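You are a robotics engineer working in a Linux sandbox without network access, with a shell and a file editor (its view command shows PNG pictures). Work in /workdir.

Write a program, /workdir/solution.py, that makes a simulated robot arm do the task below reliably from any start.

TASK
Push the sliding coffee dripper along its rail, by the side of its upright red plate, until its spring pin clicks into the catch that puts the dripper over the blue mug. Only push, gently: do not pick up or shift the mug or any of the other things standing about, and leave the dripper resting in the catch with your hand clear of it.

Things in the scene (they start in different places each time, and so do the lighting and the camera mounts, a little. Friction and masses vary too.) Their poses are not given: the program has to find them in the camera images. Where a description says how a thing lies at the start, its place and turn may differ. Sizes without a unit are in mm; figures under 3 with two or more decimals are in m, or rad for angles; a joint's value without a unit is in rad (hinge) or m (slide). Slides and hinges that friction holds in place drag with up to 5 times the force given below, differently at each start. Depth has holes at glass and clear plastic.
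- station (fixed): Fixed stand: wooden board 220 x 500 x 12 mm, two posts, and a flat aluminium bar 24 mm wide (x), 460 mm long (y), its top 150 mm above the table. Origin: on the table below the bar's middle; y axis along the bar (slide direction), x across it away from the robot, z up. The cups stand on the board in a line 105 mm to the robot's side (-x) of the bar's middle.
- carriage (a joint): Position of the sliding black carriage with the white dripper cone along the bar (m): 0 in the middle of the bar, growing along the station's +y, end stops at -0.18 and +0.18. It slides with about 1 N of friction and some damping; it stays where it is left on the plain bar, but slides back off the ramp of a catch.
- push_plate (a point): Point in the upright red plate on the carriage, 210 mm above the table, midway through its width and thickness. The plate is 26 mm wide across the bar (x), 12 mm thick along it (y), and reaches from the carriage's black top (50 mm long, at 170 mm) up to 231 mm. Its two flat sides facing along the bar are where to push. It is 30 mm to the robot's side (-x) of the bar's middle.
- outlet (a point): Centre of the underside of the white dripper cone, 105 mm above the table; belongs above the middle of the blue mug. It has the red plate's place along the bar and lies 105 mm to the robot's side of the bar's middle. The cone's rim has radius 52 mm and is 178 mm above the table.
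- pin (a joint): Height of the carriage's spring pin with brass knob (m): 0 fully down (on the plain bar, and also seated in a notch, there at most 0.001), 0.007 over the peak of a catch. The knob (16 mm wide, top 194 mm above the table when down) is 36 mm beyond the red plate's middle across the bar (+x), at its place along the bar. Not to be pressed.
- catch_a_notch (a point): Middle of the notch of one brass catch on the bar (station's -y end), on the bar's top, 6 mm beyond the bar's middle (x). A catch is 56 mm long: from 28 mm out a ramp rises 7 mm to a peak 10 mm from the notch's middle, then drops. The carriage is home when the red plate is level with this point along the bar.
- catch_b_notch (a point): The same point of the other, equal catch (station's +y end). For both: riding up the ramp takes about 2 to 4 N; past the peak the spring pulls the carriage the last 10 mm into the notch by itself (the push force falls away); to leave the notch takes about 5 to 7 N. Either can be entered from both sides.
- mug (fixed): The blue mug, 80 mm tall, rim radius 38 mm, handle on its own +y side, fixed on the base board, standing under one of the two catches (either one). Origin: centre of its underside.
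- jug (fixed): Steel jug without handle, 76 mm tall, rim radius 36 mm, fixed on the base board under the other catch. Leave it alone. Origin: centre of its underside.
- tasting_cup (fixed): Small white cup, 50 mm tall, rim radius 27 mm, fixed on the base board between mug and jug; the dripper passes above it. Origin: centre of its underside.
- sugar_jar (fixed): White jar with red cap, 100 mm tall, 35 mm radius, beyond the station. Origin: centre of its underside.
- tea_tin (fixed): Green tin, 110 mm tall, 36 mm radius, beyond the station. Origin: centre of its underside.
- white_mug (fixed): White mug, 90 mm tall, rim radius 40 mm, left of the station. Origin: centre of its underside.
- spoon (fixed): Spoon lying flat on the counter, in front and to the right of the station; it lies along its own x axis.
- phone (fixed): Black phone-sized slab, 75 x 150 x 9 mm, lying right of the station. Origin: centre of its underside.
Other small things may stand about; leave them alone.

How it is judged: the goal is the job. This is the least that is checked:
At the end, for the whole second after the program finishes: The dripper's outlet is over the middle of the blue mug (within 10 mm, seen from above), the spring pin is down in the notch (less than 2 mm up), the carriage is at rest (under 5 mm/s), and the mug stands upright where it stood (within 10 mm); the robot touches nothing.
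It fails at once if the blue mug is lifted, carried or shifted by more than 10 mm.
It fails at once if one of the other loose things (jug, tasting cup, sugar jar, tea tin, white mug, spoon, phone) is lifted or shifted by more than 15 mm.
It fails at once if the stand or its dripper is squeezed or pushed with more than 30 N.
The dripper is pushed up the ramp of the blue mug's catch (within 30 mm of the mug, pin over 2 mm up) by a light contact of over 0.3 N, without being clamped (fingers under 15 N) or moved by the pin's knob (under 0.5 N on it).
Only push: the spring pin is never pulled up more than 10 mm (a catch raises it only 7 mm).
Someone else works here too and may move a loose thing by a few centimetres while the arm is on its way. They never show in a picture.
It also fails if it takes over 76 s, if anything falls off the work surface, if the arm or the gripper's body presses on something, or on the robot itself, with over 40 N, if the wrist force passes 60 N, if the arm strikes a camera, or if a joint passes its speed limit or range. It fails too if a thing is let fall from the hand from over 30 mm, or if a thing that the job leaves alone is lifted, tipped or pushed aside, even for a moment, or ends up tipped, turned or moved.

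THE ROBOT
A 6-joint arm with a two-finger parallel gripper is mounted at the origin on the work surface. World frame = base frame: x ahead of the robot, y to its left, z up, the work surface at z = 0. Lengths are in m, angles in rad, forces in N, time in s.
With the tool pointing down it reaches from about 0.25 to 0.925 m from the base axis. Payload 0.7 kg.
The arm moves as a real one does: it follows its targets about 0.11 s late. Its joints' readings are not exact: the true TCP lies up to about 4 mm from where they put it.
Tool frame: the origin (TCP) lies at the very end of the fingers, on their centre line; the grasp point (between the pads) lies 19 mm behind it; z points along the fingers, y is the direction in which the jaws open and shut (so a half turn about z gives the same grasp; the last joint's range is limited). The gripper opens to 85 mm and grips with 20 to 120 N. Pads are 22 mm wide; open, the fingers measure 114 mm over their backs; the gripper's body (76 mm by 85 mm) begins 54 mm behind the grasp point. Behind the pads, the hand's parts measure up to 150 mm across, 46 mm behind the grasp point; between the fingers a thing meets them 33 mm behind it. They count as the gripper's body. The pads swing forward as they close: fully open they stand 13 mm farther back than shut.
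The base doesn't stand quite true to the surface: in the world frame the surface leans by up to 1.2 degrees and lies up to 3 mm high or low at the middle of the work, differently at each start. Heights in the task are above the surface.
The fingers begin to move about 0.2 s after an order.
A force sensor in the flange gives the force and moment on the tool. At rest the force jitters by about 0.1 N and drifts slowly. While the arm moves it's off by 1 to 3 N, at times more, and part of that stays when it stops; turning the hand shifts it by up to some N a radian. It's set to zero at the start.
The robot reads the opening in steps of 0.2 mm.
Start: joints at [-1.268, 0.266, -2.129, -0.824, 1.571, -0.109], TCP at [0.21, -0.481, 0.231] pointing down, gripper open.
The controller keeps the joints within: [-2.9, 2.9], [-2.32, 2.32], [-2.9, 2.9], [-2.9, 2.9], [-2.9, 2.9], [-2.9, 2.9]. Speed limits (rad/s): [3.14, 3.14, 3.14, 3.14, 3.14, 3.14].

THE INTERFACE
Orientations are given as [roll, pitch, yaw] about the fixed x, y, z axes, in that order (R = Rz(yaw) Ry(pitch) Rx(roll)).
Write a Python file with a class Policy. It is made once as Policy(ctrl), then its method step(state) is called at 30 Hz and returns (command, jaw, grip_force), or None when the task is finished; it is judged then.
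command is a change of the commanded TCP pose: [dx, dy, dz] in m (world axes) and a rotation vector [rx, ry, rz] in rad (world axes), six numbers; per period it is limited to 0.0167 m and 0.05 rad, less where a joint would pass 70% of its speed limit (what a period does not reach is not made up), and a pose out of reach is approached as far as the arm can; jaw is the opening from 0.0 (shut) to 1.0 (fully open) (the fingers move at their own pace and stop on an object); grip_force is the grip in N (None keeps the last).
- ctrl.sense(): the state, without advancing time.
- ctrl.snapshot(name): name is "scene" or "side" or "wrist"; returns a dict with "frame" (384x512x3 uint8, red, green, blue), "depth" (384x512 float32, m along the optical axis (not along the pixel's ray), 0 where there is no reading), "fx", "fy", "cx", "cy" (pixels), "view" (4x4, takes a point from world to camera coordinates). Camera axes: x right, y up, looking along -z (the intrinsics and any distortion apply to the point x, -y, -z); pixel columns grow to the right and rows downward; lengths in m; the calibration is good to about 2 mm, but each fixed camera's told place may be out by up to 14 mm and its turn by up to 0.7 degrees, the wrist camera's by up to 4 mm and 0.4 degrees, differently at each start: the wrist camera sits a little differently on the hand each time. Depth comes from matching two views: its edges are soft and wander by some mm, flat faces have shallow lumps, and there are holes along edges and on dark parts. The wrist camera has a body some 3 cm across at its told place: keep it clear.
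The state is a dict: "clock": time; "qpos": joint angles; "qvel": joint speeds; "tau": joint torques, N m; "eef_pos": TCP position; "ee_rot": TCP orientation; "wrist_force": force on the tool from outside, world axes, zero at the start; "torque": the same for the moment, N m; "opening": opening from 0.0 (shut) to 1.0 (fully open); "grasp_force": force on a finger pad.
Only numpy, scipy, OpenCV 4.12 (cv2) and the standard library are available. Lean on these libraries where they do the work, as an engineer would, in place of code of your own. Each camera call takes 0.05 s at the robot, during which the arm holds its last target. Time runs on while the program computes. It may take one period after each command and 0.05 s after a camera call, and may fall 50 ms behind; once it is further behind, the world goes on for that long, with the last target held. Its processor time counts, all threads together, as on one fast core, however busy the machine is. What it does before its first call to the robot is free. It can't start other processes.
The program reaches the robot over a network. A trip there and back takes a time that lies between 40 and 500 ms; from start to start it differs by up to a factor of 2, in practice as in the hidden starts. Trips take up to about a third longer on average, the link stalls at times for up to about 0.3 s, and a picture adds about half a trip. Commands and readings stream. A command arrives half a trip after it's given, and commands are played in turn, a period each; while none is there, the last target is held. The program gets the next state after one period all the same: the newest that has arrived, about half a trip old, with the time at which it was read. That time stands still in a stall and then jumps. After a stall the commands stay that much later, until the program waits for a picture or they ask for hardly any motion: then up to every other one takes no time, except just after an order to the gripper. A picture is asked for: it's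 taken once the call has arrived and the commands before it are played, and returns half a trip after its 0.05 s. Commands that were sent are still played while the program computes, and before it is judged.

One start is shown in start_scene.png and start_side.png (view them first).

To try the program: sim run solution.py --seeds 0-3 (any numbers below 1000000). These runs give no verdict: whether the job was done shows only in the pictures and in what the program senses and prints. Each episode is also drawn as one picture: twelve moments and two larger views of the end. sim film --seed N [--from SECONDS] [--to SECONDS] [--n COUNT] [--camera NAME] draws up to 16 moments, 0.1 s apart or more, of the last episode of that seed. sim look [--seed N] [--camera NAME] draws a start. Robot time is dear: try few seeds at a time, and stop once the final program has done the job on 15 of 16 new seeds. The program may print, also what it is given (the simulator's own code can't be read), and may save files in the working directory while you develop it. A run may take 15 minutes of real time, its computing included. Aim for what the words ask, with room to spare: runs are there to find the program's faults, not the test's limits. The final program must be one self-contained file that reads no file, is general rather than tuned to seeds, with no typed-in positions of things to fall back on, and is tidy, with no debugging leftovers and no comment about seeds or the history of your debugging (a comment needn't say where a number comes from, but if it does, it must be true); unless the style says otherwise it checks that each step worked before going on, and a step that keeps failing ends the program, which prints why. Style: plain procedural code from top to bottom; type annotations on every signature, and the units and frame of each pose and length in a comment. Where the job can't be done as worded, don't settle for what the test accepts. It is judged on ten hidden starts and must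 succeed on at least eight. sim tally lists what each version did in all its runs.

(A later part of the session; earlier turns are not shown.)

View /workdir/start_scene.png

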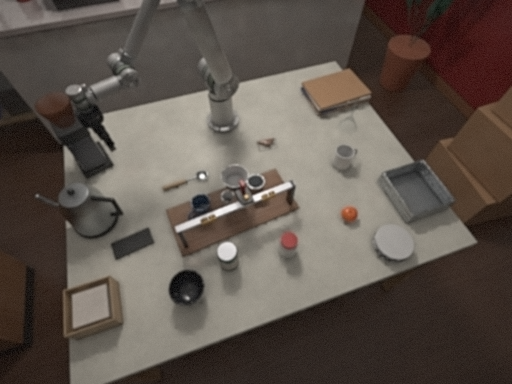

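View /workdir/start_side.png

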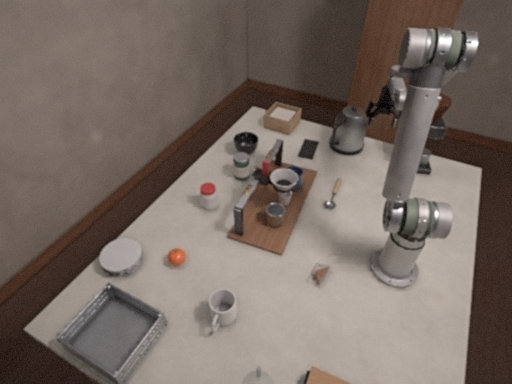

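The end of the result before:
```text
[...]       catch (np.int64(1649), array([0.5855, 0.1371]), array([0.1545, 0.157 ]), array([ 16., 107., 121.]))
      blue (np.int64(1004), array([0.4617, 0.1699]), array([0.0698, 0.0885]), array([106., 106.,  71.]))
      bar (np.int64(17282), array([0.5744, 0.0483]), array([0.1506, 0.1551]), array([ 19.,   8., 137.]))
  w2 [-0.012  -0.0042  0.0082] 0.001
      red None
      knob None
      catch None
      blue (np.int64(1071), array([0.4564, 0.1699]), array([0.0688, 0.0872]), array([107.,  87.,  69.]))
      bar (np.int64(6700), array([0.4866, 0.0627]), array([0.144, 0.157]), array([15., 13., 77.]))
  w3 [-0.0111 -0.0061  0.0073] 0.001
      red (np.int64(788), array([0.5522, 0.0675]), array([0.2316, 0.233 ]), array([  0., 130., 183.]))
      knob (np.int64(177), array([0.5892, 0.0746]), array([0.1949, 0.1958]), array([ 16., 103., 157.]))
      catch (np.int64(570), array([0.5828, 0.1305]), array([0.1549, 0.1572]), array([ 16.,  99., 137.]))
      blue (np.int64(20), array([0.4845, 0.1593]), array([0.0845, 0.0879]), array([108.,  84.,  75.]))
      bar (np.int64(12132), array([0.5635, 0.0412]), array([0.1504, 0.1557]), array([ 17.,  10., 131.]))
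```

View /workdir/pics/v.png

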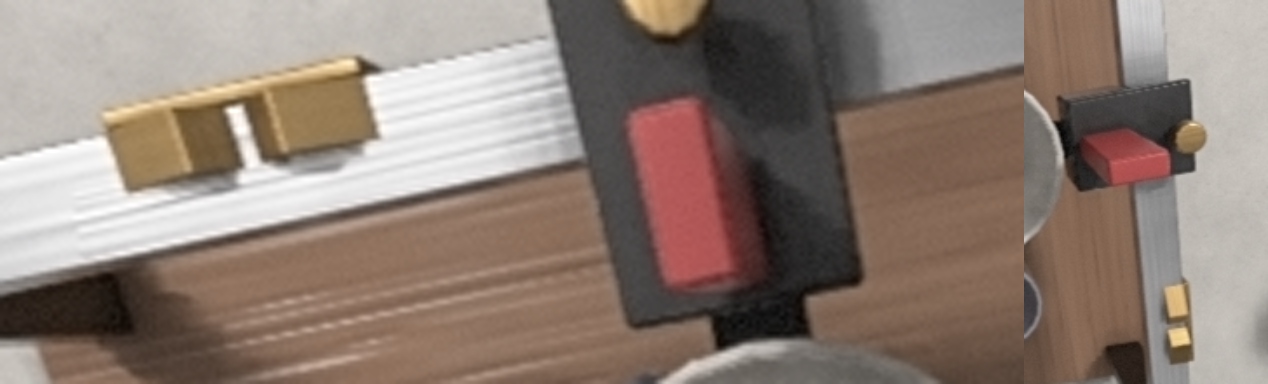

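```bash
cd /workdir; cat > solution.py <<'E'
"""Push the coffee dripper along its rail into the catch over the blue mug.

Lengths are in m, angles in rad, forces in N, times in s. Two frames are used:
  world:   the robot's base frame.
  station: origin on the table below the bar's middle, y along the bar, x across
           it away from the robot, z along the table's normal.
A variable called `station` is the 4x4 pose that takes station points to world.
"""
from dataclasses import dataclass
from typing import Any, Callable, Generator, Optional, TypeVar

import cv2
import numpy as np
from scipy.optimize import least_squares
from scipy.spatial.transform import Rotation

Result = TypeVar("Result")
Command = tuple[np.ndarray, float, float]  # pose change (m, rad, world), jaw, grip (N)
Steps = Generator[Command, None, Result]

# The station's parts (m, station frame).
BAR_TOP, BAR_WIDTH, BAR_LENGTH = 0.150, 0.024, 0.460
PLATE_X, PLATE_TOP, PLATE_THICKNESS = -0.030, 0.231, 0.012
KNOB_BEYOND_PLATE, KNOB_TOP = 0.036, 0.194
CARRIAGE_HALF_LENGTH = 0.025
CATCH_X, CATCH_LENGTH = 0.006, 0.056
CUPS_X, MUG_TOP, MUG_RADIUS = -0.105, 0.092, 0.038

# The hand (m, tool frame, along x) and where it may work (m, world, from the base axis).
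PAD_HALF_WIDTH = 0.011
CAMERA_AHEAD = 0.081
REACH_MIN, REACH_MAX = 0.25, 0.925

# Heights of the TCP (m, station z).
TRAVEL_Z, SURVEY_Z, HOVER_Z, PUSH_Z = 0.42, 0.38, 0.27, 0.206

# Distances along the bar (m, station y).
STANDOFF = 0.016  # from the fingers to the plate while the hand goes down or up
RAMP_STOP = 0.022  # from the plate to the notch, half way up the ramp
CLICK_STOPS = (0.005, 0.002, 0.0)  # the same, past the peak; tried in turn
SEATED_ALONG = 0.002  # from the plate to the notch when the carriage is home
SEATED_LIFT = 0.002  # m, station z: most that the pin may seem to be up when home

TRAVEL_SPEED, NEAR_SPEED, SLIDE_SPEED, RAMP_SPEED = 0.30, 0.06, 0.03, 0.012  # m/s
TURN_SPEED = 1.0  # rad/s
FORCE_LIMIT = 16.0  # N of change during one move
JAW, GRIP = 0.03, 20.0  # fingers side by side but not pressing on each other; N
PERIOD = 1 / 30  # s
TRIES = 3
LAST_TRY_BY = 48.0  # s: a try that began later would not end in time


class StepFailed(Exception):
    """A step did not work; the message says why."""


@dataclass
class Arm:
    """The link to the robot, its newest state and the pose last commanded."""

    ctrl: Any
    state: dict
    position: np.ndarray  # m, world: commanded TCP position
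    rotation: Rotation  # tool to world: commanded TCP orientation


@dataclass
class Cloud:
    """The pixels of one picture that have a depth."""

    points: np.ndarray  # N x 3, m, world
    hsv: np.ndarray  # N x 3, OpenCV's 8-bit hue, saturation and value


# ---------------------------------------------------------------- seeing


def to_world(station: np.ndarray, point: np.ndarray) -> np.ndarray:
    """Take a point (m) from the station frame to world."""
    return station[:3, :3] @ point + station[:3, 3]


def to_station(station: np.ndarray, points: np.ndarray) -> np.ndarray:
    """Take one point or rows of points (m) from world to the station frame."""
    return (points - station[:3, 3]) @ station[:3, :3]


def make_cloud(shot: dict) -> Cloud:
    """Turn a snapshot into coloured world points."""
    rows, cols = np.nonzero(shot["depth"] > 0)
    depth = shot["depth"][rows, cols]  # m, along the optical axis
    in_camera = np.column_stack([(cols - shot["cx"]) / shot["fx"] * depth,
                                 (shot["cy"] - rows) / shot["fy"] * depth, -depth])  # m, camera
    camera = np.linalg.inv(shot["view"])  # camera to world
    hsv = cv2.cvtColor(cv2.blur(shot["frame"], (3, 3)), cv2.COLOR_RGB2HSV)
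    return Cloud(in_camera @ camera[:3, :3].T + camera[:3, 3], hsv[rows, cols])


def has_colour(cloud: Cloud, hue: int, hue_spread: int, least_saturation: int) -> np.ndarray:
    """Mask of the points of a colour; hue runs round a circle of 180."""
    hue_error = (cloud.hsv[:, 0].astype(int) - hue + 90) % 180 - 90
    return (np.abs(hue_error) <= hue_spread) & (cloud.hsv[:, 1] >= least_saturation)


def fit_table(cloud: Cloud) -> np.ndarray:
    """Pose (4x4, m, to world) of a frame that lies in the table's surface, z up."""
    points = cloud.points[::7]
    points = points[(np.abs(points[:, 2]) < 0.04) & (np.hypot(*points[:, :2].T) < REACH_MAX)]
    if len(points) < 500:
        raise StepFailed("too little of the table is in view")
    design = np.column_stack([points[:, :2], np.ones(len(points))])
    plane = np.array([0.0, 0.0, np.median(points[:, 2])])  # z = a x + b y + c, m, world
    for band in (0.02, 0.01, 0.006, 0.004, 0.004):  # m
        near = np.abs(design @ plane - points[:, 2]) < band
        plane = np.linalg.lstsq(design[near], points[near, 2], rcond=None)[0]
    table = np.eye(4)
    table[:3, :3] = Rotation.from_rotvec([plane[1], -plane[0], 0.0]).as_matrix()
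    table[2, 3] = plane[2]
    return table


def shifted(pose: np.ndarray, xy: np.ndarray, yaw: float) -> np.ndarray:
    """A 4x4 pose moved by xy (m) and turned by yaw (rad), both in its own frame."""
    change = np.eye(4)
    change[:3, :3] = Rotation.from_euler("z", yaw).as_matrix()
    change[:2, 3] = xy
    return pose @ change


def find_station(cloud: Cloud) -> np.ndarray:
    """The station's pose (4x4, m, to world): the bar is the long strip at its height."""
    table = fit_table(cloud)
    points = to_station(table, cloud.points)  # m, table frame
    radius = np.hypot(*points[:, :2].T)  # m, from the base axis
    level = points[(np.abs(points[:, 2] - BAR_TOP) < 0.008)
                   & (radius > REACH_MIN) & (radius < REACH_MAX), :2]
    cell = 0.008  # m
    cells = np.unique(np.round(level / cell * 2), axis=0) * cell / 2  # m, table frame
    side = int(2 * REACH_MAX / cell) + 2
    strip = (round(BAR_LENGTH / cell) | 1, round(BAR_WIDTH / cell) | 1)
    cover, station = 0.0, table
    for yaw in np.radians(np.arange(-80, 81, 2)):
        turn = Rotation.from_euler("z", yaw).as_matrix()[:2, :2]
        index = np.round((cells @ turn + REACH_MAX) / cell).astype(int)
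        grid = np.zeros((side, side), np.float32)
        grid[index[:, 0], index[:, 1]] = 1.0
        _, best, _, (col, row) = cv2.minMaxLoc(cv2.blur(grid, strip, borderType=cv2.BORDER_CONSTANT))
        if best > cover:
            cover = best
            station = shifted(table, turn @ (np.array([row, col]) * cell - REACH_MAX), yaw)
    if cover < 0.45:
        raise StepFailed("the bar is not in view")
    for _ in range(2):
        x, y = bar_middle_line(cloud, station)
        along_x, along_y, at_x, at_y = cv2.fitLine(
            np.column_stack([x, y]).astype(np.float32), cv2.DIST_L1, 0, 1e-4, 1e-4).ravel()
        slope = along_x / along_y
        station = shifted(station, np.array([at_x - slope * at_y, 0.0]), -np.arctan(slope))
    return station


def bar_middle_line(cloud: Cloud, station: np.ndarray) -> tuple[np.ndarray, np.ndarray]:
    """x and y (m, station) of the bar's middle, one point for each 10 mm in view."""
    x, y, z = to_station(station, cloud.points).T
    on_bar = (np.abs(z - BAR_TOP) < 0.005) & (np.abs(x) < 0.03) & (np.abs(y) < BAR_LENGTH / 2)
    x, slices = x[on_bar], np.round(y[on_bar] / 0.01)
    middles = []
    for number in np.unique(slices):
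        low, high = np.percentile(x[slices == number], [3, 97])
        if high - low > BAR_WIDTH / 2:
            middles.append(((low + high) / 2, number * 0.01))
    if len(middles) < 6:
        raise StepFailed("too little of the bar is in view")
    return tuple(np.array(middles).T)


def find_plate(cloud: Cloud, station: np.ndarray) -> np.ndarray:
    """Middle of the red plate's top face (m, station)."""
    points = to_station(station, cloud.points)
    x, y, z = points.T
    red = points[has_colour(cloud, 0, 8, 70) & (np.abs(x - PLATE_X) < 0.03)
                 & (np.abs(y) < BAR_LENGTH / 2) & (np.abs(z - PLATE_TOP) < 0.012)]
    if len(red) < 40:
        raise StepFailed("the red plate is not in view")
    top = red[red[:, 2] > np.percentile(red[:, 2], 80) - 0.003]
    low, high = np.percentile(top, [5, 95], axis=0)
    if high[1] - low[1] > 1.6 * PLATE_THICKNESS:
        raise StepFailed("the red patch is too thick to be the plate")
    return np.array([*(low + high)[:2] / 2, np.median(top[:, 2])])


def find_knob(cloud: Cloud, station: np.ndarray, plate: np.ndarray) -> np.ndarray:
    """Middle of the brass knob's top (m, station), beside the plate's top (m, station)."""
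    points = to_station(station, cloud.points)
    expected = plate + [KNOB_BEYOND_PLATE, 0.0, KNOB_TOP - PLATE_TOP]  # m, station
    brass = points[has_colour(cloud, 20, 10, 50) & np.all(np.abs(points - expected) < 0.014, axis=1)]
    if len(brass) < 30:
        raise StepFailed("the pin's knob is not in view")
    top = brass[brass[:, 2] > np.percentile(brass[:, 2], 80) - 0.003]
    return np.array([*np.percentile(top[:, :2], [5, 95], axis=0).mean(axis=0), np.median(top[:, 2])])


def find_mug(cloud: Cloud, station: np.ndarray) -> float:
    """The blue mug's middle along the bar (m, station y), from what shows of its rim."""
    points = to_station(station, cloud.points)
    x, y, z = points.T
    rim = points[has_colour(cloud, 107, 12, 60) & (np.abs(x - CUPS_X) < 0.055)
                 & (np.abs(y) < BAR_LENGTH / 2) & (np.abs(z - MUG_TOP) < 0.015), :2]
    if len(rim) < 30:
        raise StepFailed("the blue mug is not in view")
    middle = np.median(rim[:, 1])  # m, station y
    fits = [least_squares(lambda centre: np.hypot(*(rim - centre).T) - (MUG_RADIUS - 0.002),
                          [CUPS_X, middle + shift], loss="cauchy", f_scale=0.002)
            for shift in (-MUG_RADIUS, 0.0, MUG_RADIUS)]
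    centre = min(fits, key=lambda fit: fit.cost).x  # m, station
    if abs(centre[0] - CUPS_X) > 0.02:
        raise StepFailed("the blue thing does not stand in the line of cups")
    return float(centre[1])


def find_notch(cloud: Cloud, station: np.ndarray, mug_y: float, plate_y: float) -> float:
    """The notch of the catch above the mug; arguments and result in m, station y."""
    bar_x = np.median(bar_middle_line(cloud, station)[0])  # m, station, in this picture
    x, y, z = to_station(station, cloud.points).T
    along = y[has_colour(cloud, 20, 10, 45) & (np.abs(x - bar_x - CATCH_X) < 0.004)
              & (np.abs(y - mug_y) < 0.045) & (np.abs(z - BAR_TOP - 0.003) < 0.008)]
    if len(along) < 60:
        raise StepFailed("no catch is in view above the mug")
    low, high = np.percentile(along, [0.5, 99.5])
    if abs(high - low - CATCH_LENGTH) < 0.004:
        notch_y = (low + high) / 2
    elif abs(plate_y - mug_y) < CATCH_LENGTH / 2 + CARRIAGE_HALF_LENGTH + 0.015:
        # The carriage hides the catch's near end.
        notch_y = high - CATCH_LENGTH / 2 if mug_y > plate_y else low + CATCH_LENGTH / 2
    else:
        raise StepFailed(f"the catch seems {1000 * (high - low):.0f} mm long")
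    if abs(notch_y - mug_y) > 0.015:
        raise StepFailed("the catch is not above the mug")
    return float(notch_y)


def find_carriage(cloud: Cloud, station: np.ndarray) -> tuple[np.ndarray, float]:
    """Middle of the plate's top (m, station) and how far the pin is up (m, station z)."""
    plate = find_plate(cloud, station)
    knob = find_knob(cloud, station, plate)
    return plate, float(knob[2] - plate[2] + PLATE_TOP - KNOB_TOP)


def look(arm: Arm, cameras: tuple[str, ...], find: Callable[[Cloud], Result]) -> Result:
    """Take pictures with the cameras in turn until `find` can read one."""
    reason = ""
    for camera in cameras * TRIES:
        try:
            return find(make_cloud(arm.ctrl.snapshot(camera)))
        except StepFailed as failure:
            reason = f"{camera} camera: {failure}"
    raise StepFailed(reason)


# ---------------------------------------------------------------- moving


def hand_rotation(station: np.ndarray, yaw: float) -> Rotation:
    """Tool to world: fingers square to the table, tool x at yaw (rad) from station x."""
    return Rotation.from_matrix(station[:3, :3]) * Rotation.from_euler("xyz", [np.pi, 0.0, yaw])


def glide(arm: Arm, position: np.ndarray, rotation: Rotation, speed: float,
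          force_limit: float = FORCE_LIMIT) -> Steps[None]:
    """Command a straight move to a TCP pose (m, world) at up to `speed` (m/s)."""
    shift = position - arm.position  # m, world
    turn = (rotation * arm.rotation.inv()).as_rotvec()  # rad, world
    cruise = max(np.linalg.norm(shift) / speed, np.linalg.norm(turn) / TURN_SPEED, PERIOD)  # s
    shares = np.convolve(np.ones(int(np.ceil(cruise / PERIOD))), np.hanning(16)[1:-1])
    force_before = np.array(arm.state["wrist_force"])  # N, world
    for share in shares / shares.sum():
        force = np.linalg.norm(arm.state["wrist_force"] - force_before)  # N
        if force > force_limit:
            raise StepFailed(f"the hand met {force:.0f} N")
        arm.position = arm.position + share * shift
        arm.rotation = Rotation.from_rotvec(share * turn) * arm.rotation
        yield share * np.concatenate([shift, turn]), JAW, GRIP


def move(arm: Arm, position: np.ndarray, rotation: Rotation, speed: float) -> Steps[None]:
    """Move to a TCP pose (m, world) at up to `speed` (m/s); check that the arm rests there."""
    yield from glide(arm, position, rotation, speed)
    for waited in range(round(3.0 / PERIOD)):
        yield np.zeros(6), JAW, GRIP
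        there = np.linalg.norm(arm.state["eef_pos"] - position) < 0.004
        if waited >= 8 and there and np.abs(arm.state["qvel"]).max() < 0.015:
            return
    arm.position = np.array(arm.state["eef_pos"])
    raise StepFailed("the arm did not come to rest at its target")


def withdraw(arm: Arm, station: np.ndarray, direction: float) -> Steps[None]:
    """Back away from the plate against `direction` (+1 or -1, station y), then rise."""
    tcp = to_station(station, arm.position)  # m, station
    if tcp[2] < HOVER_Z - 0.001:
        tcp[1] -= direction * STANDOFF
        yield from glide(arm, to_world(station, tcp), arm.rotation, NEAR_SPEED, np.inf)
        tcp[2] = HOVER_Z
        yield from move(arm, to_world(station, tcp), arm.rotation, 2 * NEAR_SPEED)


# ---------------------------------------------------------------- the job


def survey(arm: Arm) -> Steps[tuple[np.ndarray, float, float]]:
    """Find the station's pose (4x4, to world), then the plate and the mug (m, station y)."""
    station = look(arm, ("scene", "side"), find_station)
    yield from glide(arm, np.array([*arm.position[:2], TRAVEL_Z]), arm.rotation, TRAVEL_SPEED)
    above_bar = np.array([PLATE_X - CAMERA_AHEAD, 0.0, SURVEY_Z])  # m, station
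    yield from move(arm, to_world(station, above_bar), hand_rotation(station, 0.0), TRAVEL_SPEED)

    def read(cloud: Cloud) -> tuple[np.ndarray, float, float]:
        seen = find_station(cloud)
        return seen, find_plate(cloud, seen)[1], find_mug(cloud, seen)

    return look(arm, ("wrist",), read)


def push_home(arm: Arm, station: np.ndarray, notch_y: float, plate_y: float,
              direction: float) -> Steps[None]:
    """Push the plate from plate_y to notch_y (m, station y) with the edges of the fingers."""
    def go(x: float, y: float, z: float, speed: float) -> Steps[None]:
        """Move the TCP to x, y, z (m, station) at up to `speed` (m/s)."""
        return move(arm, to_world(station, np.array([x, y, z])), rotation, speed)

    def see_carriage() -> tuple[np.ndarray, float]:
        return look(arm, ("wrist",), lambda cloud: find_carriage(cloud, station))

    # The wrist camera leads, so it sees the plate and the knob throughout.
    rotation = hand_rotation(station, direction * np.pi / 2)
    lead = direction * (PAD_HALF_WIDTH + PLATE_THICKNESS / 2)  # m, station y: TCP to plate, touching
    yield from go(PLATE_X, plate_y - lead - direction * STANDOFF, HOVER_Z, TRAVEL_SPEED)
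    (plate_x, plate_y, _), _ = see_carriage()
    start_y = plate_y - lead - direction * STANDOFF  # m, station
    yield from glide(arm, to_world(station, np.array([plate_x, start_y, HOVER_Z])), rotation, NEAR_SPEED)
    yield from go(plate_x, start_y, PUSH_Z, NEAR_SPEED)

    # On the ramp the plate leans on the fingers, which shows their true distance from it.
    if direction * (notch_y - plate_y) > RAMP_STOP:
        ramp_y = notch_y - direction * RAMP_STOP - lead  # m, station
        yield from go(plate_x, ramp_y, PUSH_Z, SLIDE_SPEED)
        plate, lift = see_carriage()
        print(f"on the ramp: {1000 * direction * (notch_y - plate[1]):.1f} mm to go, pin {1000 * lift:.1f} mm up")
        if abs(plate[1] - ramp_y - lead) > 0.010:
            raise StepFailed("the plate did not follow the fingers")
        lead = plate[1] - ramp_y

    # Past the peak the spring takes over; the hand follows only if the carriage sticks.
    for stop in CLICK_STOPS:
        yield from go(plate_x, notch_y - direction * stop - lead, PUSH_Z, RAMP_SPEED)
        plate, lift = see_carriage()
        to_go = direction * (notch_y - plate[1])  # m, station y
        print(f"past the peak: {1000 * to_go:.1f} mm to go, pin {1000 * lift:.1f} mm up")
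        if to_go < SEATED_ALONG and lift < SEATED_LIFT:
            return


def do_job(arm: Arm) -> Steps[None]:
    """Find the station, push the dripper home and check it with the hand clear."""
    station, plate_y, mug_y = yield from survey(arm)

    # The notch and the result are measured from one pose, so the camera's mounting error cancels.
    direction = float(np.sign(mug_y - plate_y))
    inspect_at = to_world(station, np.array([PLATE_X, mug_y - direction * CAMERA_AHEAD, HOVER_Z]))
    inspect_rotation = hand_rotation(station, direction * np.pi / 2)
    yield from move(arm, inspect_at, inspect_rotation, TRAVEL_SPEED)
    notch_y = look(arm, ("wrist",), lambda cloud: find_notch(cloud, station, mug_y, plate_y))
    print(f"along the bar: plate {plate_y:.4f}, mug {mug_y:.4f}, notch {notch_y:.4f} m")

    for _ in range(TRIES):
        direction = float(np.sign(notch_y - plate_y))
        try:
            yield from push_home(arm, station, notch_y, plate_y, direction)
        except StepFailed as failure:
            print(f"push stopped: {failure}")
        yield from withdraw(arm, station, direction)
        yield from move(arm, inspect_at, inspect_rotation, TRAVEL_SPEED)
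        plate, lift = look(arm, ("wrist",), lambda cloud: find_carriage(cloud, station))
        plate_y = plate[1]
        print(f"hand clear: plate {1000 * (plate_y - notch_y):+.1f} mm from the notch, pin {1000 * lift:.1f} mm up")
        if abs(plate_y - notch_y) < SEATED_ALONG and lift < SEATED_LIFT:
            print("done: the dripper rests in the catch over the blue mug")
            return
        if arm.state["clock"] > LAST_TRY_BY:
            break
    raise StepFailed("the pin is not seated in the notch")


class Policy:
    """Plays do_job, one command a period."""

    def __init__(self, ctrl: Any) -> None:
        state = ctrl.sense()
        self.arm = Arm(ctrl, state, np.array(state["eef_pos"]), Rotation.from_euler("xyz", state["ee_rot"]))
        self.steps = do_job(self.arm)

    def step(self, state: dict) -> Optional[Command]:
        self.arm.state = state
        try:
            return next(self.steps, None)
        except StepFailed as failure:
            print(f"giving up: {failure}")
            return None
E
cat > logger.txt <<'E'

import pickle as _pk
_P=Policy
class _C:
    def __init__(s,c,log): s.c=c; s.log=log
    def sense(s): return s.c.sense()
    def snapshot(s,n):
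        r=s.c.snapshot(n); s.log['shots'].append((n,len(s.log['st']),r)); return r
class Policy(_P):
    def __init__(s,c):
        s.log={'shots':[],'st':[],'cmd':[]}; super().__init__(_C(c,s.log))
    def step(s,st):
        s.log['st'].append(st); r=super().step(st); s.log['cmd'].append(s.arm.position.copy())
        if r is None:
            n='data/r_%d.pkl'%int(abs(s.log['shots'][0][2]['view'][0,3])*1e5); print(n); _pk.dump(s.log,open(n,'wb'))
        return r
E
python3 - <<'E'
import pickle,glob,time,numpy as np
from solution import *
for f in sorted(glob.glob('data/p1_*')):
    d=pickle.load(open(f,'rb'));print(f)
    for k in ('scene','side','w0','w1','w3'):
        try:
            t=time.process_time();c=make_cloud(d[k]);s=find_station(c)
            print(k,s[:3,3].round(4),np.degrees(np.arctan2(s[1,0],s[0,0])).round(2),round(time.process_time()-t,2),end=' ')
            p=find_plate(c,s);print(p.round(4),end=' ');print(find_knob(c,s,p).round(4),end=' ');m=find_mug(c,s);print(round(m,4),end=' ');print(find_notch(c,s,m,p[1]))
        except StepFailed as e: print(k,e)
E
```

```text
data/p1_20669.pkl
scene [ 0.616   0.0223 -0.0063] 10.52 0.14 scene the red plate is not in view
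side [0.6161 0.0224 0.0085] 10.35 0.17 side the red plate is not in view
w0 [0.6161 0.0304 0.0041] 10.91 0.17 [-0.0299  0.0045  0.231 ] [0.0058 0.0044 0.194 ] 0.0994 0.1018771956623851
w1 [ 0.6197 -0.0014  0.0046] 10.0 0.14 [-0.0275  0.0359  0.2308] [0.0042 0.0368 0.1937] 0.1293 0.1338724773805274
w3 [ 0.6367 -0.0796  0.0043] 10.72 0.14 [-0.0313  0.1169  0.2312] [0.0047 0.117  0.1939] 0.2114 w3 the catch seems 45 mm long
data/p1_20895.pkl
scene [ 0.6763  0.0178 -0.0017] 4.63 0.11 scene the red plate is not in view
side [ 0.6954  0.0117 -0.0013] 4.28 0.11 side the red plate is not in view
w0 the bar is not in view
w1 the bar is not in view
w3 [ 0.6924 -0.0771  0.0061] 5.11 0.14 [-0.0308  0.1173  0.2298] [0.0042 0.1174 0.1932] -0.0274 -0.03013045473098453
data/p1_24200.pkl
scene [ 0.591   0.0504 -0.0071] 10.52 0.11 scene the red plate is not in view
side [ 0.5848  0.0412 -0.0105] 9.9 0.11 side the red plate is not in view
w0 [5.876e-01 5.790e-02 2.000e-04] 10.93 0.14 [-0.0304  0.0187  0.2318] [0.0052 0.0189 0.1949] 0.0999 0.1012408647929163
w1 [0.5982 0.0029 0.0008] 10.8 0.15 [-0.03    0.0748  0.2321] [0.0054 0.0751 0.195 ] 0.1561 0.15755188925580277
w3 [ 0.6117 -0.0796  0.001 ] 10.8 0.15 [-0.0308  0.1547  0.2321] [0.0044 0.1542 0.1948] w3 the blue mug is not in view
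```

```bash
cd /workdir; cat solution.py logger.txt > dev.py; sim run dev.py --seeds 1-2
```

```text
seed 1: ran (28.65 s)
  peaks (forces smoothed over 0.04 s; joint_speed as a share of its limit): {'wrist_N': 9.28, 'joint_speed': 0.3}
  printed:
    along the bar: plate 0.0226, mug 0.1029, notch 0.0990 m
    on the ramp: 27.1 mm to go, pin 0.6 mm up
    past the peak: 3.6 mm to go, pin 0.8 mm up
    past the peak: 0.8 mm to go, pin -0.5 mm up
    hand clear: plate +0.2 mm from the notch, pin -0.5 mm up
    done: the dripper rests in the catch over the blue mug
    data/r_24200.pkl
seed 2: ran (11.96 s)
  peaks (forces smoothed over 0.04 s; joint_speed as a share of its limit): {'wrist_N': 1.28, 'joint_speed': 0.3}
  printed:
    giving up: wrist camera: the catch seems 52 mm long
    data/r_20895.pkl
seed 1 drawn, picture: /workdir/pics/film_6_1.png
seed 2 drawn, picture: /workdir/pics/film_6_2.png
2 run
```

View /workdir/pics/film_6_1.png

```bash
cd /workdir; cat > rep.py <<'E'
import pickle,sys,cv2,numpy as np
from solution import *
def sheet(fs):
    t=[]
    for f in fs:
        t+=[s['frame'][...,::-1] for n,i,s in pickle.load(open(f,'rb'))['shots'] if n=='wrist']
    while len(t)%4:t.append(t[0]*0)
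    cv2.imwrite('pics/v.png',np.vstack([np.hstack(t[i:i+4]) for i in range(0,len(t),4)]))
def trace(f,step=5):
    L=pickle.load(open(f,'rb'));s=find_station(make_cloud(L['shots'][1][2]))
    for n,i,sh in L['shots'][1:]:
        try:
            c=make_cloud(sh);p=find_plate(c,s);print(i,p.round(4),find_knob(c,s,p).round(4))
        except StepFailed as e:print(i,e)
    for i in range(0,len(L['st']),step):
        st=L['st'][i];p=to_station(s,st['eef_pos'])
        if p[2]<.215:print(i,round(st['clock'],2),(p*1e3).round(1),(to_station(s,L['cmd'][i])[1]*1e3).round(1),(st['wrist_force']@s[:3,:3]).round(1),st['grasp_force'],round(st['opening'],3))
E
python3 -c "
from rep import *
sheet(['data/r_24200.pkl','data/r_20895.pkl']);trace('data/r_24200.pkl',4)"
```

View /workdir/pics/v.png

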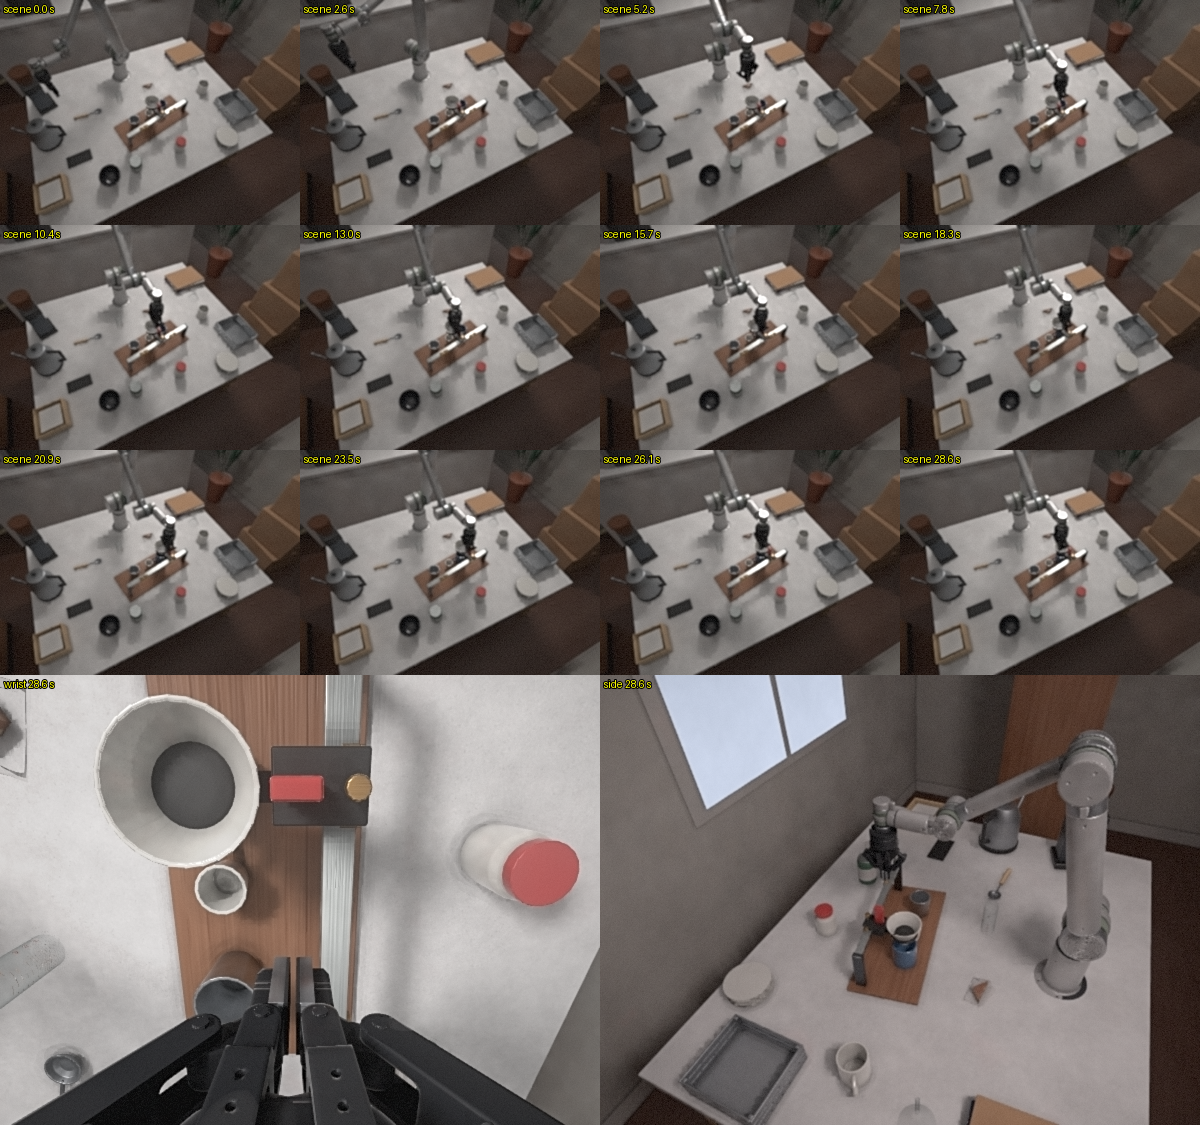

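```text
128 [-0.0297  0.0226  0.2323] [0.0051 0.0228 0.1951]
211 [-0.0315  0.0184  0.2323] [0.0035 0.0182 0.1952]
246 [-0.0319  0.0183  0.2322] [0.0031 0.0185 0.1949]
429 [-0.0318  0.0719  0.2329] [0.0043 0.0743 0.1966]
508 [-0.0315  0.0954  0.233 ] [0.0047 0.0984 0.1968]
538 [-0.0315  0.0982  0.233 ] [0.0048 0.1003 0.1955]
645 [-0.0316  0.0992  0.2324] [0.0037 0.0991 0.1949]
316 13.12 [-31.9 -14.8 213.6] -14.7 [-2.1  7.3  0.5] 0.0 0.031
320 13.26 [-32.  -14.9 208.1] -14.7 [-1.8  7.4  0. ] 0.0 0.031
324 13.4 [-31.9 -15.2 206.5] -14.7 [-2.1  6.7  0.6] 0.0 0.031
328 13.53 [-31.8 -15.2 206.6] -14.5 [-2.   7.   0.5] 0.0 0.031
332 13.65 [-31.8 -15.2 206.6] -12.7 [-1.9  7.   0.6] 0.0 0.031
336 13.79 [-31.8 -15.2 206.6] -9.2 [-1.8  7.1  0.4] 0.0 0.031
340 13.93 [-31.9 -15.2 206.6] -5.3 [-2.   7.1  0.6] 0.0 0.031
344 14.05 [-31.9 -15.2 206.5] -1.3 [-1.8  7.1  0.5] 0.0 0.031
348 14.16 [-31.9 -15.2 206.5] 2.7 [-2.   7.1  0.7] 0.0 0.031
352 14.3 [-32.2 -15.  206.2] 6.7 [-2.2  6.6  0.3] 0.0 0.031
356 14.47 [-32.2 -10.3 205.8] 10.7 [-2.3  7.3 -0.2] 0.0 0.031
360 14.6 [-32.1  -5.2 205.4] 14.7 [-1.8  6.9 -0.2] 0.0 0.031
364 14.74 [-32.   -0.3 205. ] 18.7 [-2.4  6.2  0.4] 0.0 0.031
368 14.87 [-32.    3.1 204.8] 22.6 [-4.3  2.   1.5] 2.365944553166628 0.031
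372 15.0 [-32.1   6.7 204.9] 26.6 [ 0.4  1.2 -3.2] 2.322937846183777 0.031
376 15.12 [-32.1  10.4 205. ] 30.6 [-0.2  1.5 -3.1] 2.3266468942165375 0.031
380 15.24 [-32.1  13.7 205. ] 34.6 [ 0.4  2.  -3.9] 2.320975698530674 0.031
384 15.39 [-32.   17.9 205. ] 38.6 [ 0.6  1.6 -3.5] 2.3283803835511208 0.031
388 15.53 [-32.   22.1 205.1] 42.6 [ 0.1  2.1 -3.4] 2.3285800963640213 0.031
392 15.67 [-32.   26.  205.1] 46.6 [ 0.   2.  -3.5] 2.3264938965439796 0.031
396 15.79 [-32.   29.7 205.2] 50.5 [ 0.6  2.  -3.5] 2.3257434368133545 0.031
400 15.83 [-31.9  31.  205.2] 54.5 [ 0.2  1.8 -3.2] 2.3227213695645332 0.031
404 16.07 [-31.9  37.9 205.2] 58.0 [ 0.1  1.7 -3.4] 2.3233577236533165 0.031
408 16.18 [-31.9  41.4 205.2] 59.8 [ 0.2  2.4 -2.9] 2.3198164254426956 0.031
412 16.33 [-31.8  45.8 205.3] 60.0 [ 0.8  1.8 -2.7] 2.325327694416046 0.031
416 16.48 [-31.8  50.  205.3] 60.0 [ 0.3  2.  -3.2] 2.325124852359295 0.031
420 16.59 [-31.8  53.5 205.3] 60.0 [ 0.6  2.1 -2.7] 2.310520224273205 0.031
424 16.73 [-31.7  56.5 205.4] 60.0 [ 1.2  0.3 -2.6] 3.17136961966753 0.031
428 16.85 [-31.7  57.7 205.4] 60.0 [ 0.9  0.3 -3.3] 3.1759802252054214 0.031
432 17.7 [-31.7  58.  205.4] 60.2 [ 1.   0.2 -3.3] 3.1753065437078476 0.031
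436 17.9 [-31.7  58.  205.4] 61.1 [ 1.   0.2 -3.5] 3.175397850573063 0.031
440 18.03 [-31.7  58.  205.4] 62.6 [ 0.9  0.  -3.1] 3.1747598201036453 0.031
444 18.16 [-31.7  58.  205.4] 64.2 [ 0.8 -0.  -3.3] 3.1736023351550102 0.031
448 18.27 [-31.7  58.  205.4] 65.7 [ 1.   0.2 -3.4] 3.1748365983366966 0.031
452 18.41 [-31.7  58.1 205.4] 67.3 [ 0.8 -0.5 -3.1] 3.252406194806099 0.031
456 18.56 [-31.7  59.2 205.4] 68.9 [ 1.2 -0.3 -3.7] 3.249412514269352 0.031
460 18.68 [-31.7  60.4 205.4] 70.5 [ 2.4 -0.5 -3.8] 3.2875267043709755 0.031
464 18.82 [-31.7  62.1 205.4] 72.1 [ 2.  -0.4 -3.8] 3.327013850212097 0.031
468 18.98 [-31.7  63.9 205.4] 73.7 [ 2.5 -0.5 -3.2] 3.3765413984656334 0.031
472 19.06 [-31.7  64.9 205.4] 75.2 [ 2.5 -0.5 -4.1] 3.39274775236845 0.031
476 19.23 [-31.7  66.9 205.5] 76.8 [ 2.8 -0.9 -3.8] 3.449128121137619 0.031
480 19.32 [-31.7  68.  205.5] 78.4 [ 2.6 -0.8 -3.1] 3.479425348341465 0.031
484 19.46 [-31.7  69.6 205.5] 80.0 [ 3.1 -1.  -3.3] 3.5196611657738686 0.031
488 19.64 [-31.7  71.7 205.5] 81.4 [ 2.5 -0.9 -2.2] 3.5058899223804474 0.031
492 19.75 [-31.8  73.2 205.5] 82.0 [ 1.4  0.7 -0.9] 2.6556382700800896 0.031
496 19.9 [-31.9  76.1 205.5] 82.2 [-1.4  5.4  0. ] 0.5905603780411184 0.031
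500 20.02 [-31.9  78.4 205.7] 82.2 [-2.3  6.  -1. ] 0.3890623524785042 0.031
504 20.17 [-32.   80.  206.1] 82.2 [-2.2  5.8 -1.1] 0.5273064784705639 0.031
508 21.0 [-32.3  81.8 206.3] 82.2 [-1.2  5.   0.5] 0.6578930706018582 0.031
512 21.21 [-32.3  81.8 206.3] 82.5 [-1.1  4.9  0.6] 0.6273355695884675 0.031
516 21.36 [-32.3  81.8 206.3] 83.5 [-1.2  5.2  0.3] 0.6317307671997696 0.031
520 21.49 [-32.3  81.8 206.3] 84.6 [-1.3  5.1  0.5] 0.6325504946289584 0.031
524 21.64 [-32.3  81.8 206.3] 85.1 [-1.9  5.2 -0.1] 0.6060515774879605 0.031
528 21.77 [-32.3  82.  206.3] 85.2 [-2.4  5.  -0.5] 0.6664629082661122 0.031
532 21.91 [-32.3  83.  206.4] 85.2 [-3.1  4.7 -1.4] 0.7976649748161435 0.031
536 22.02 [-32.3  83.7 206.4] 85.2 [-3.   2.  -2.5] 2.2471974045038223 0.031
540 22.89 [-32.3  83.9 206.4] 84.6 [-3.1  0.1 -2.7] 3.333299271762371 0.031
544 23.01 [-32.3  83.9 206.4] 81.1 [-3.2 -0.2 -2.5] 3.334035761654377 0.031
548 23.12 [-32.3  83.9 206.4] 74.6 [-3.1 -0.3 -2.5] 3.3348143845796585 0.031
552 23.3 [-32.3  83.9 206.4] 70.2 [-3.3 -0.  -2.7] 3.334733583033085 0.031
556 23.42 [-32.3  83.9 206.4] 69.2 [-3.2 -0.2 -2.4] 3.334401547908783 0.031
560 23.52 [-32.3  83.9 206.4] 69.2 [-3.1 -0.3 -2.6] 3.334934301674366 0.031
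564 23.64 [-32.1  83.6 206.5] 69.2 [-2.7  7.2 -0.1] 0.0 0.031
568 23.78 [-31.8  77.3 206.6] 69.2 [-1.9  6.9  0.3] 0.0 0.031
572 23.91 [-31.6  72.1 206.6] 69.2 [-2.4  7.2 -0.1] 0.0 0.031
576 24.07 [-31.6  69.8 206.6] 69.2 [-2.3  7.2 -0.5] 0.0 0.031
580 24.23 [-32.2  69.2 210.1] 69.2 [-2.4  7.2 -0.5] 0.0 0.031
```

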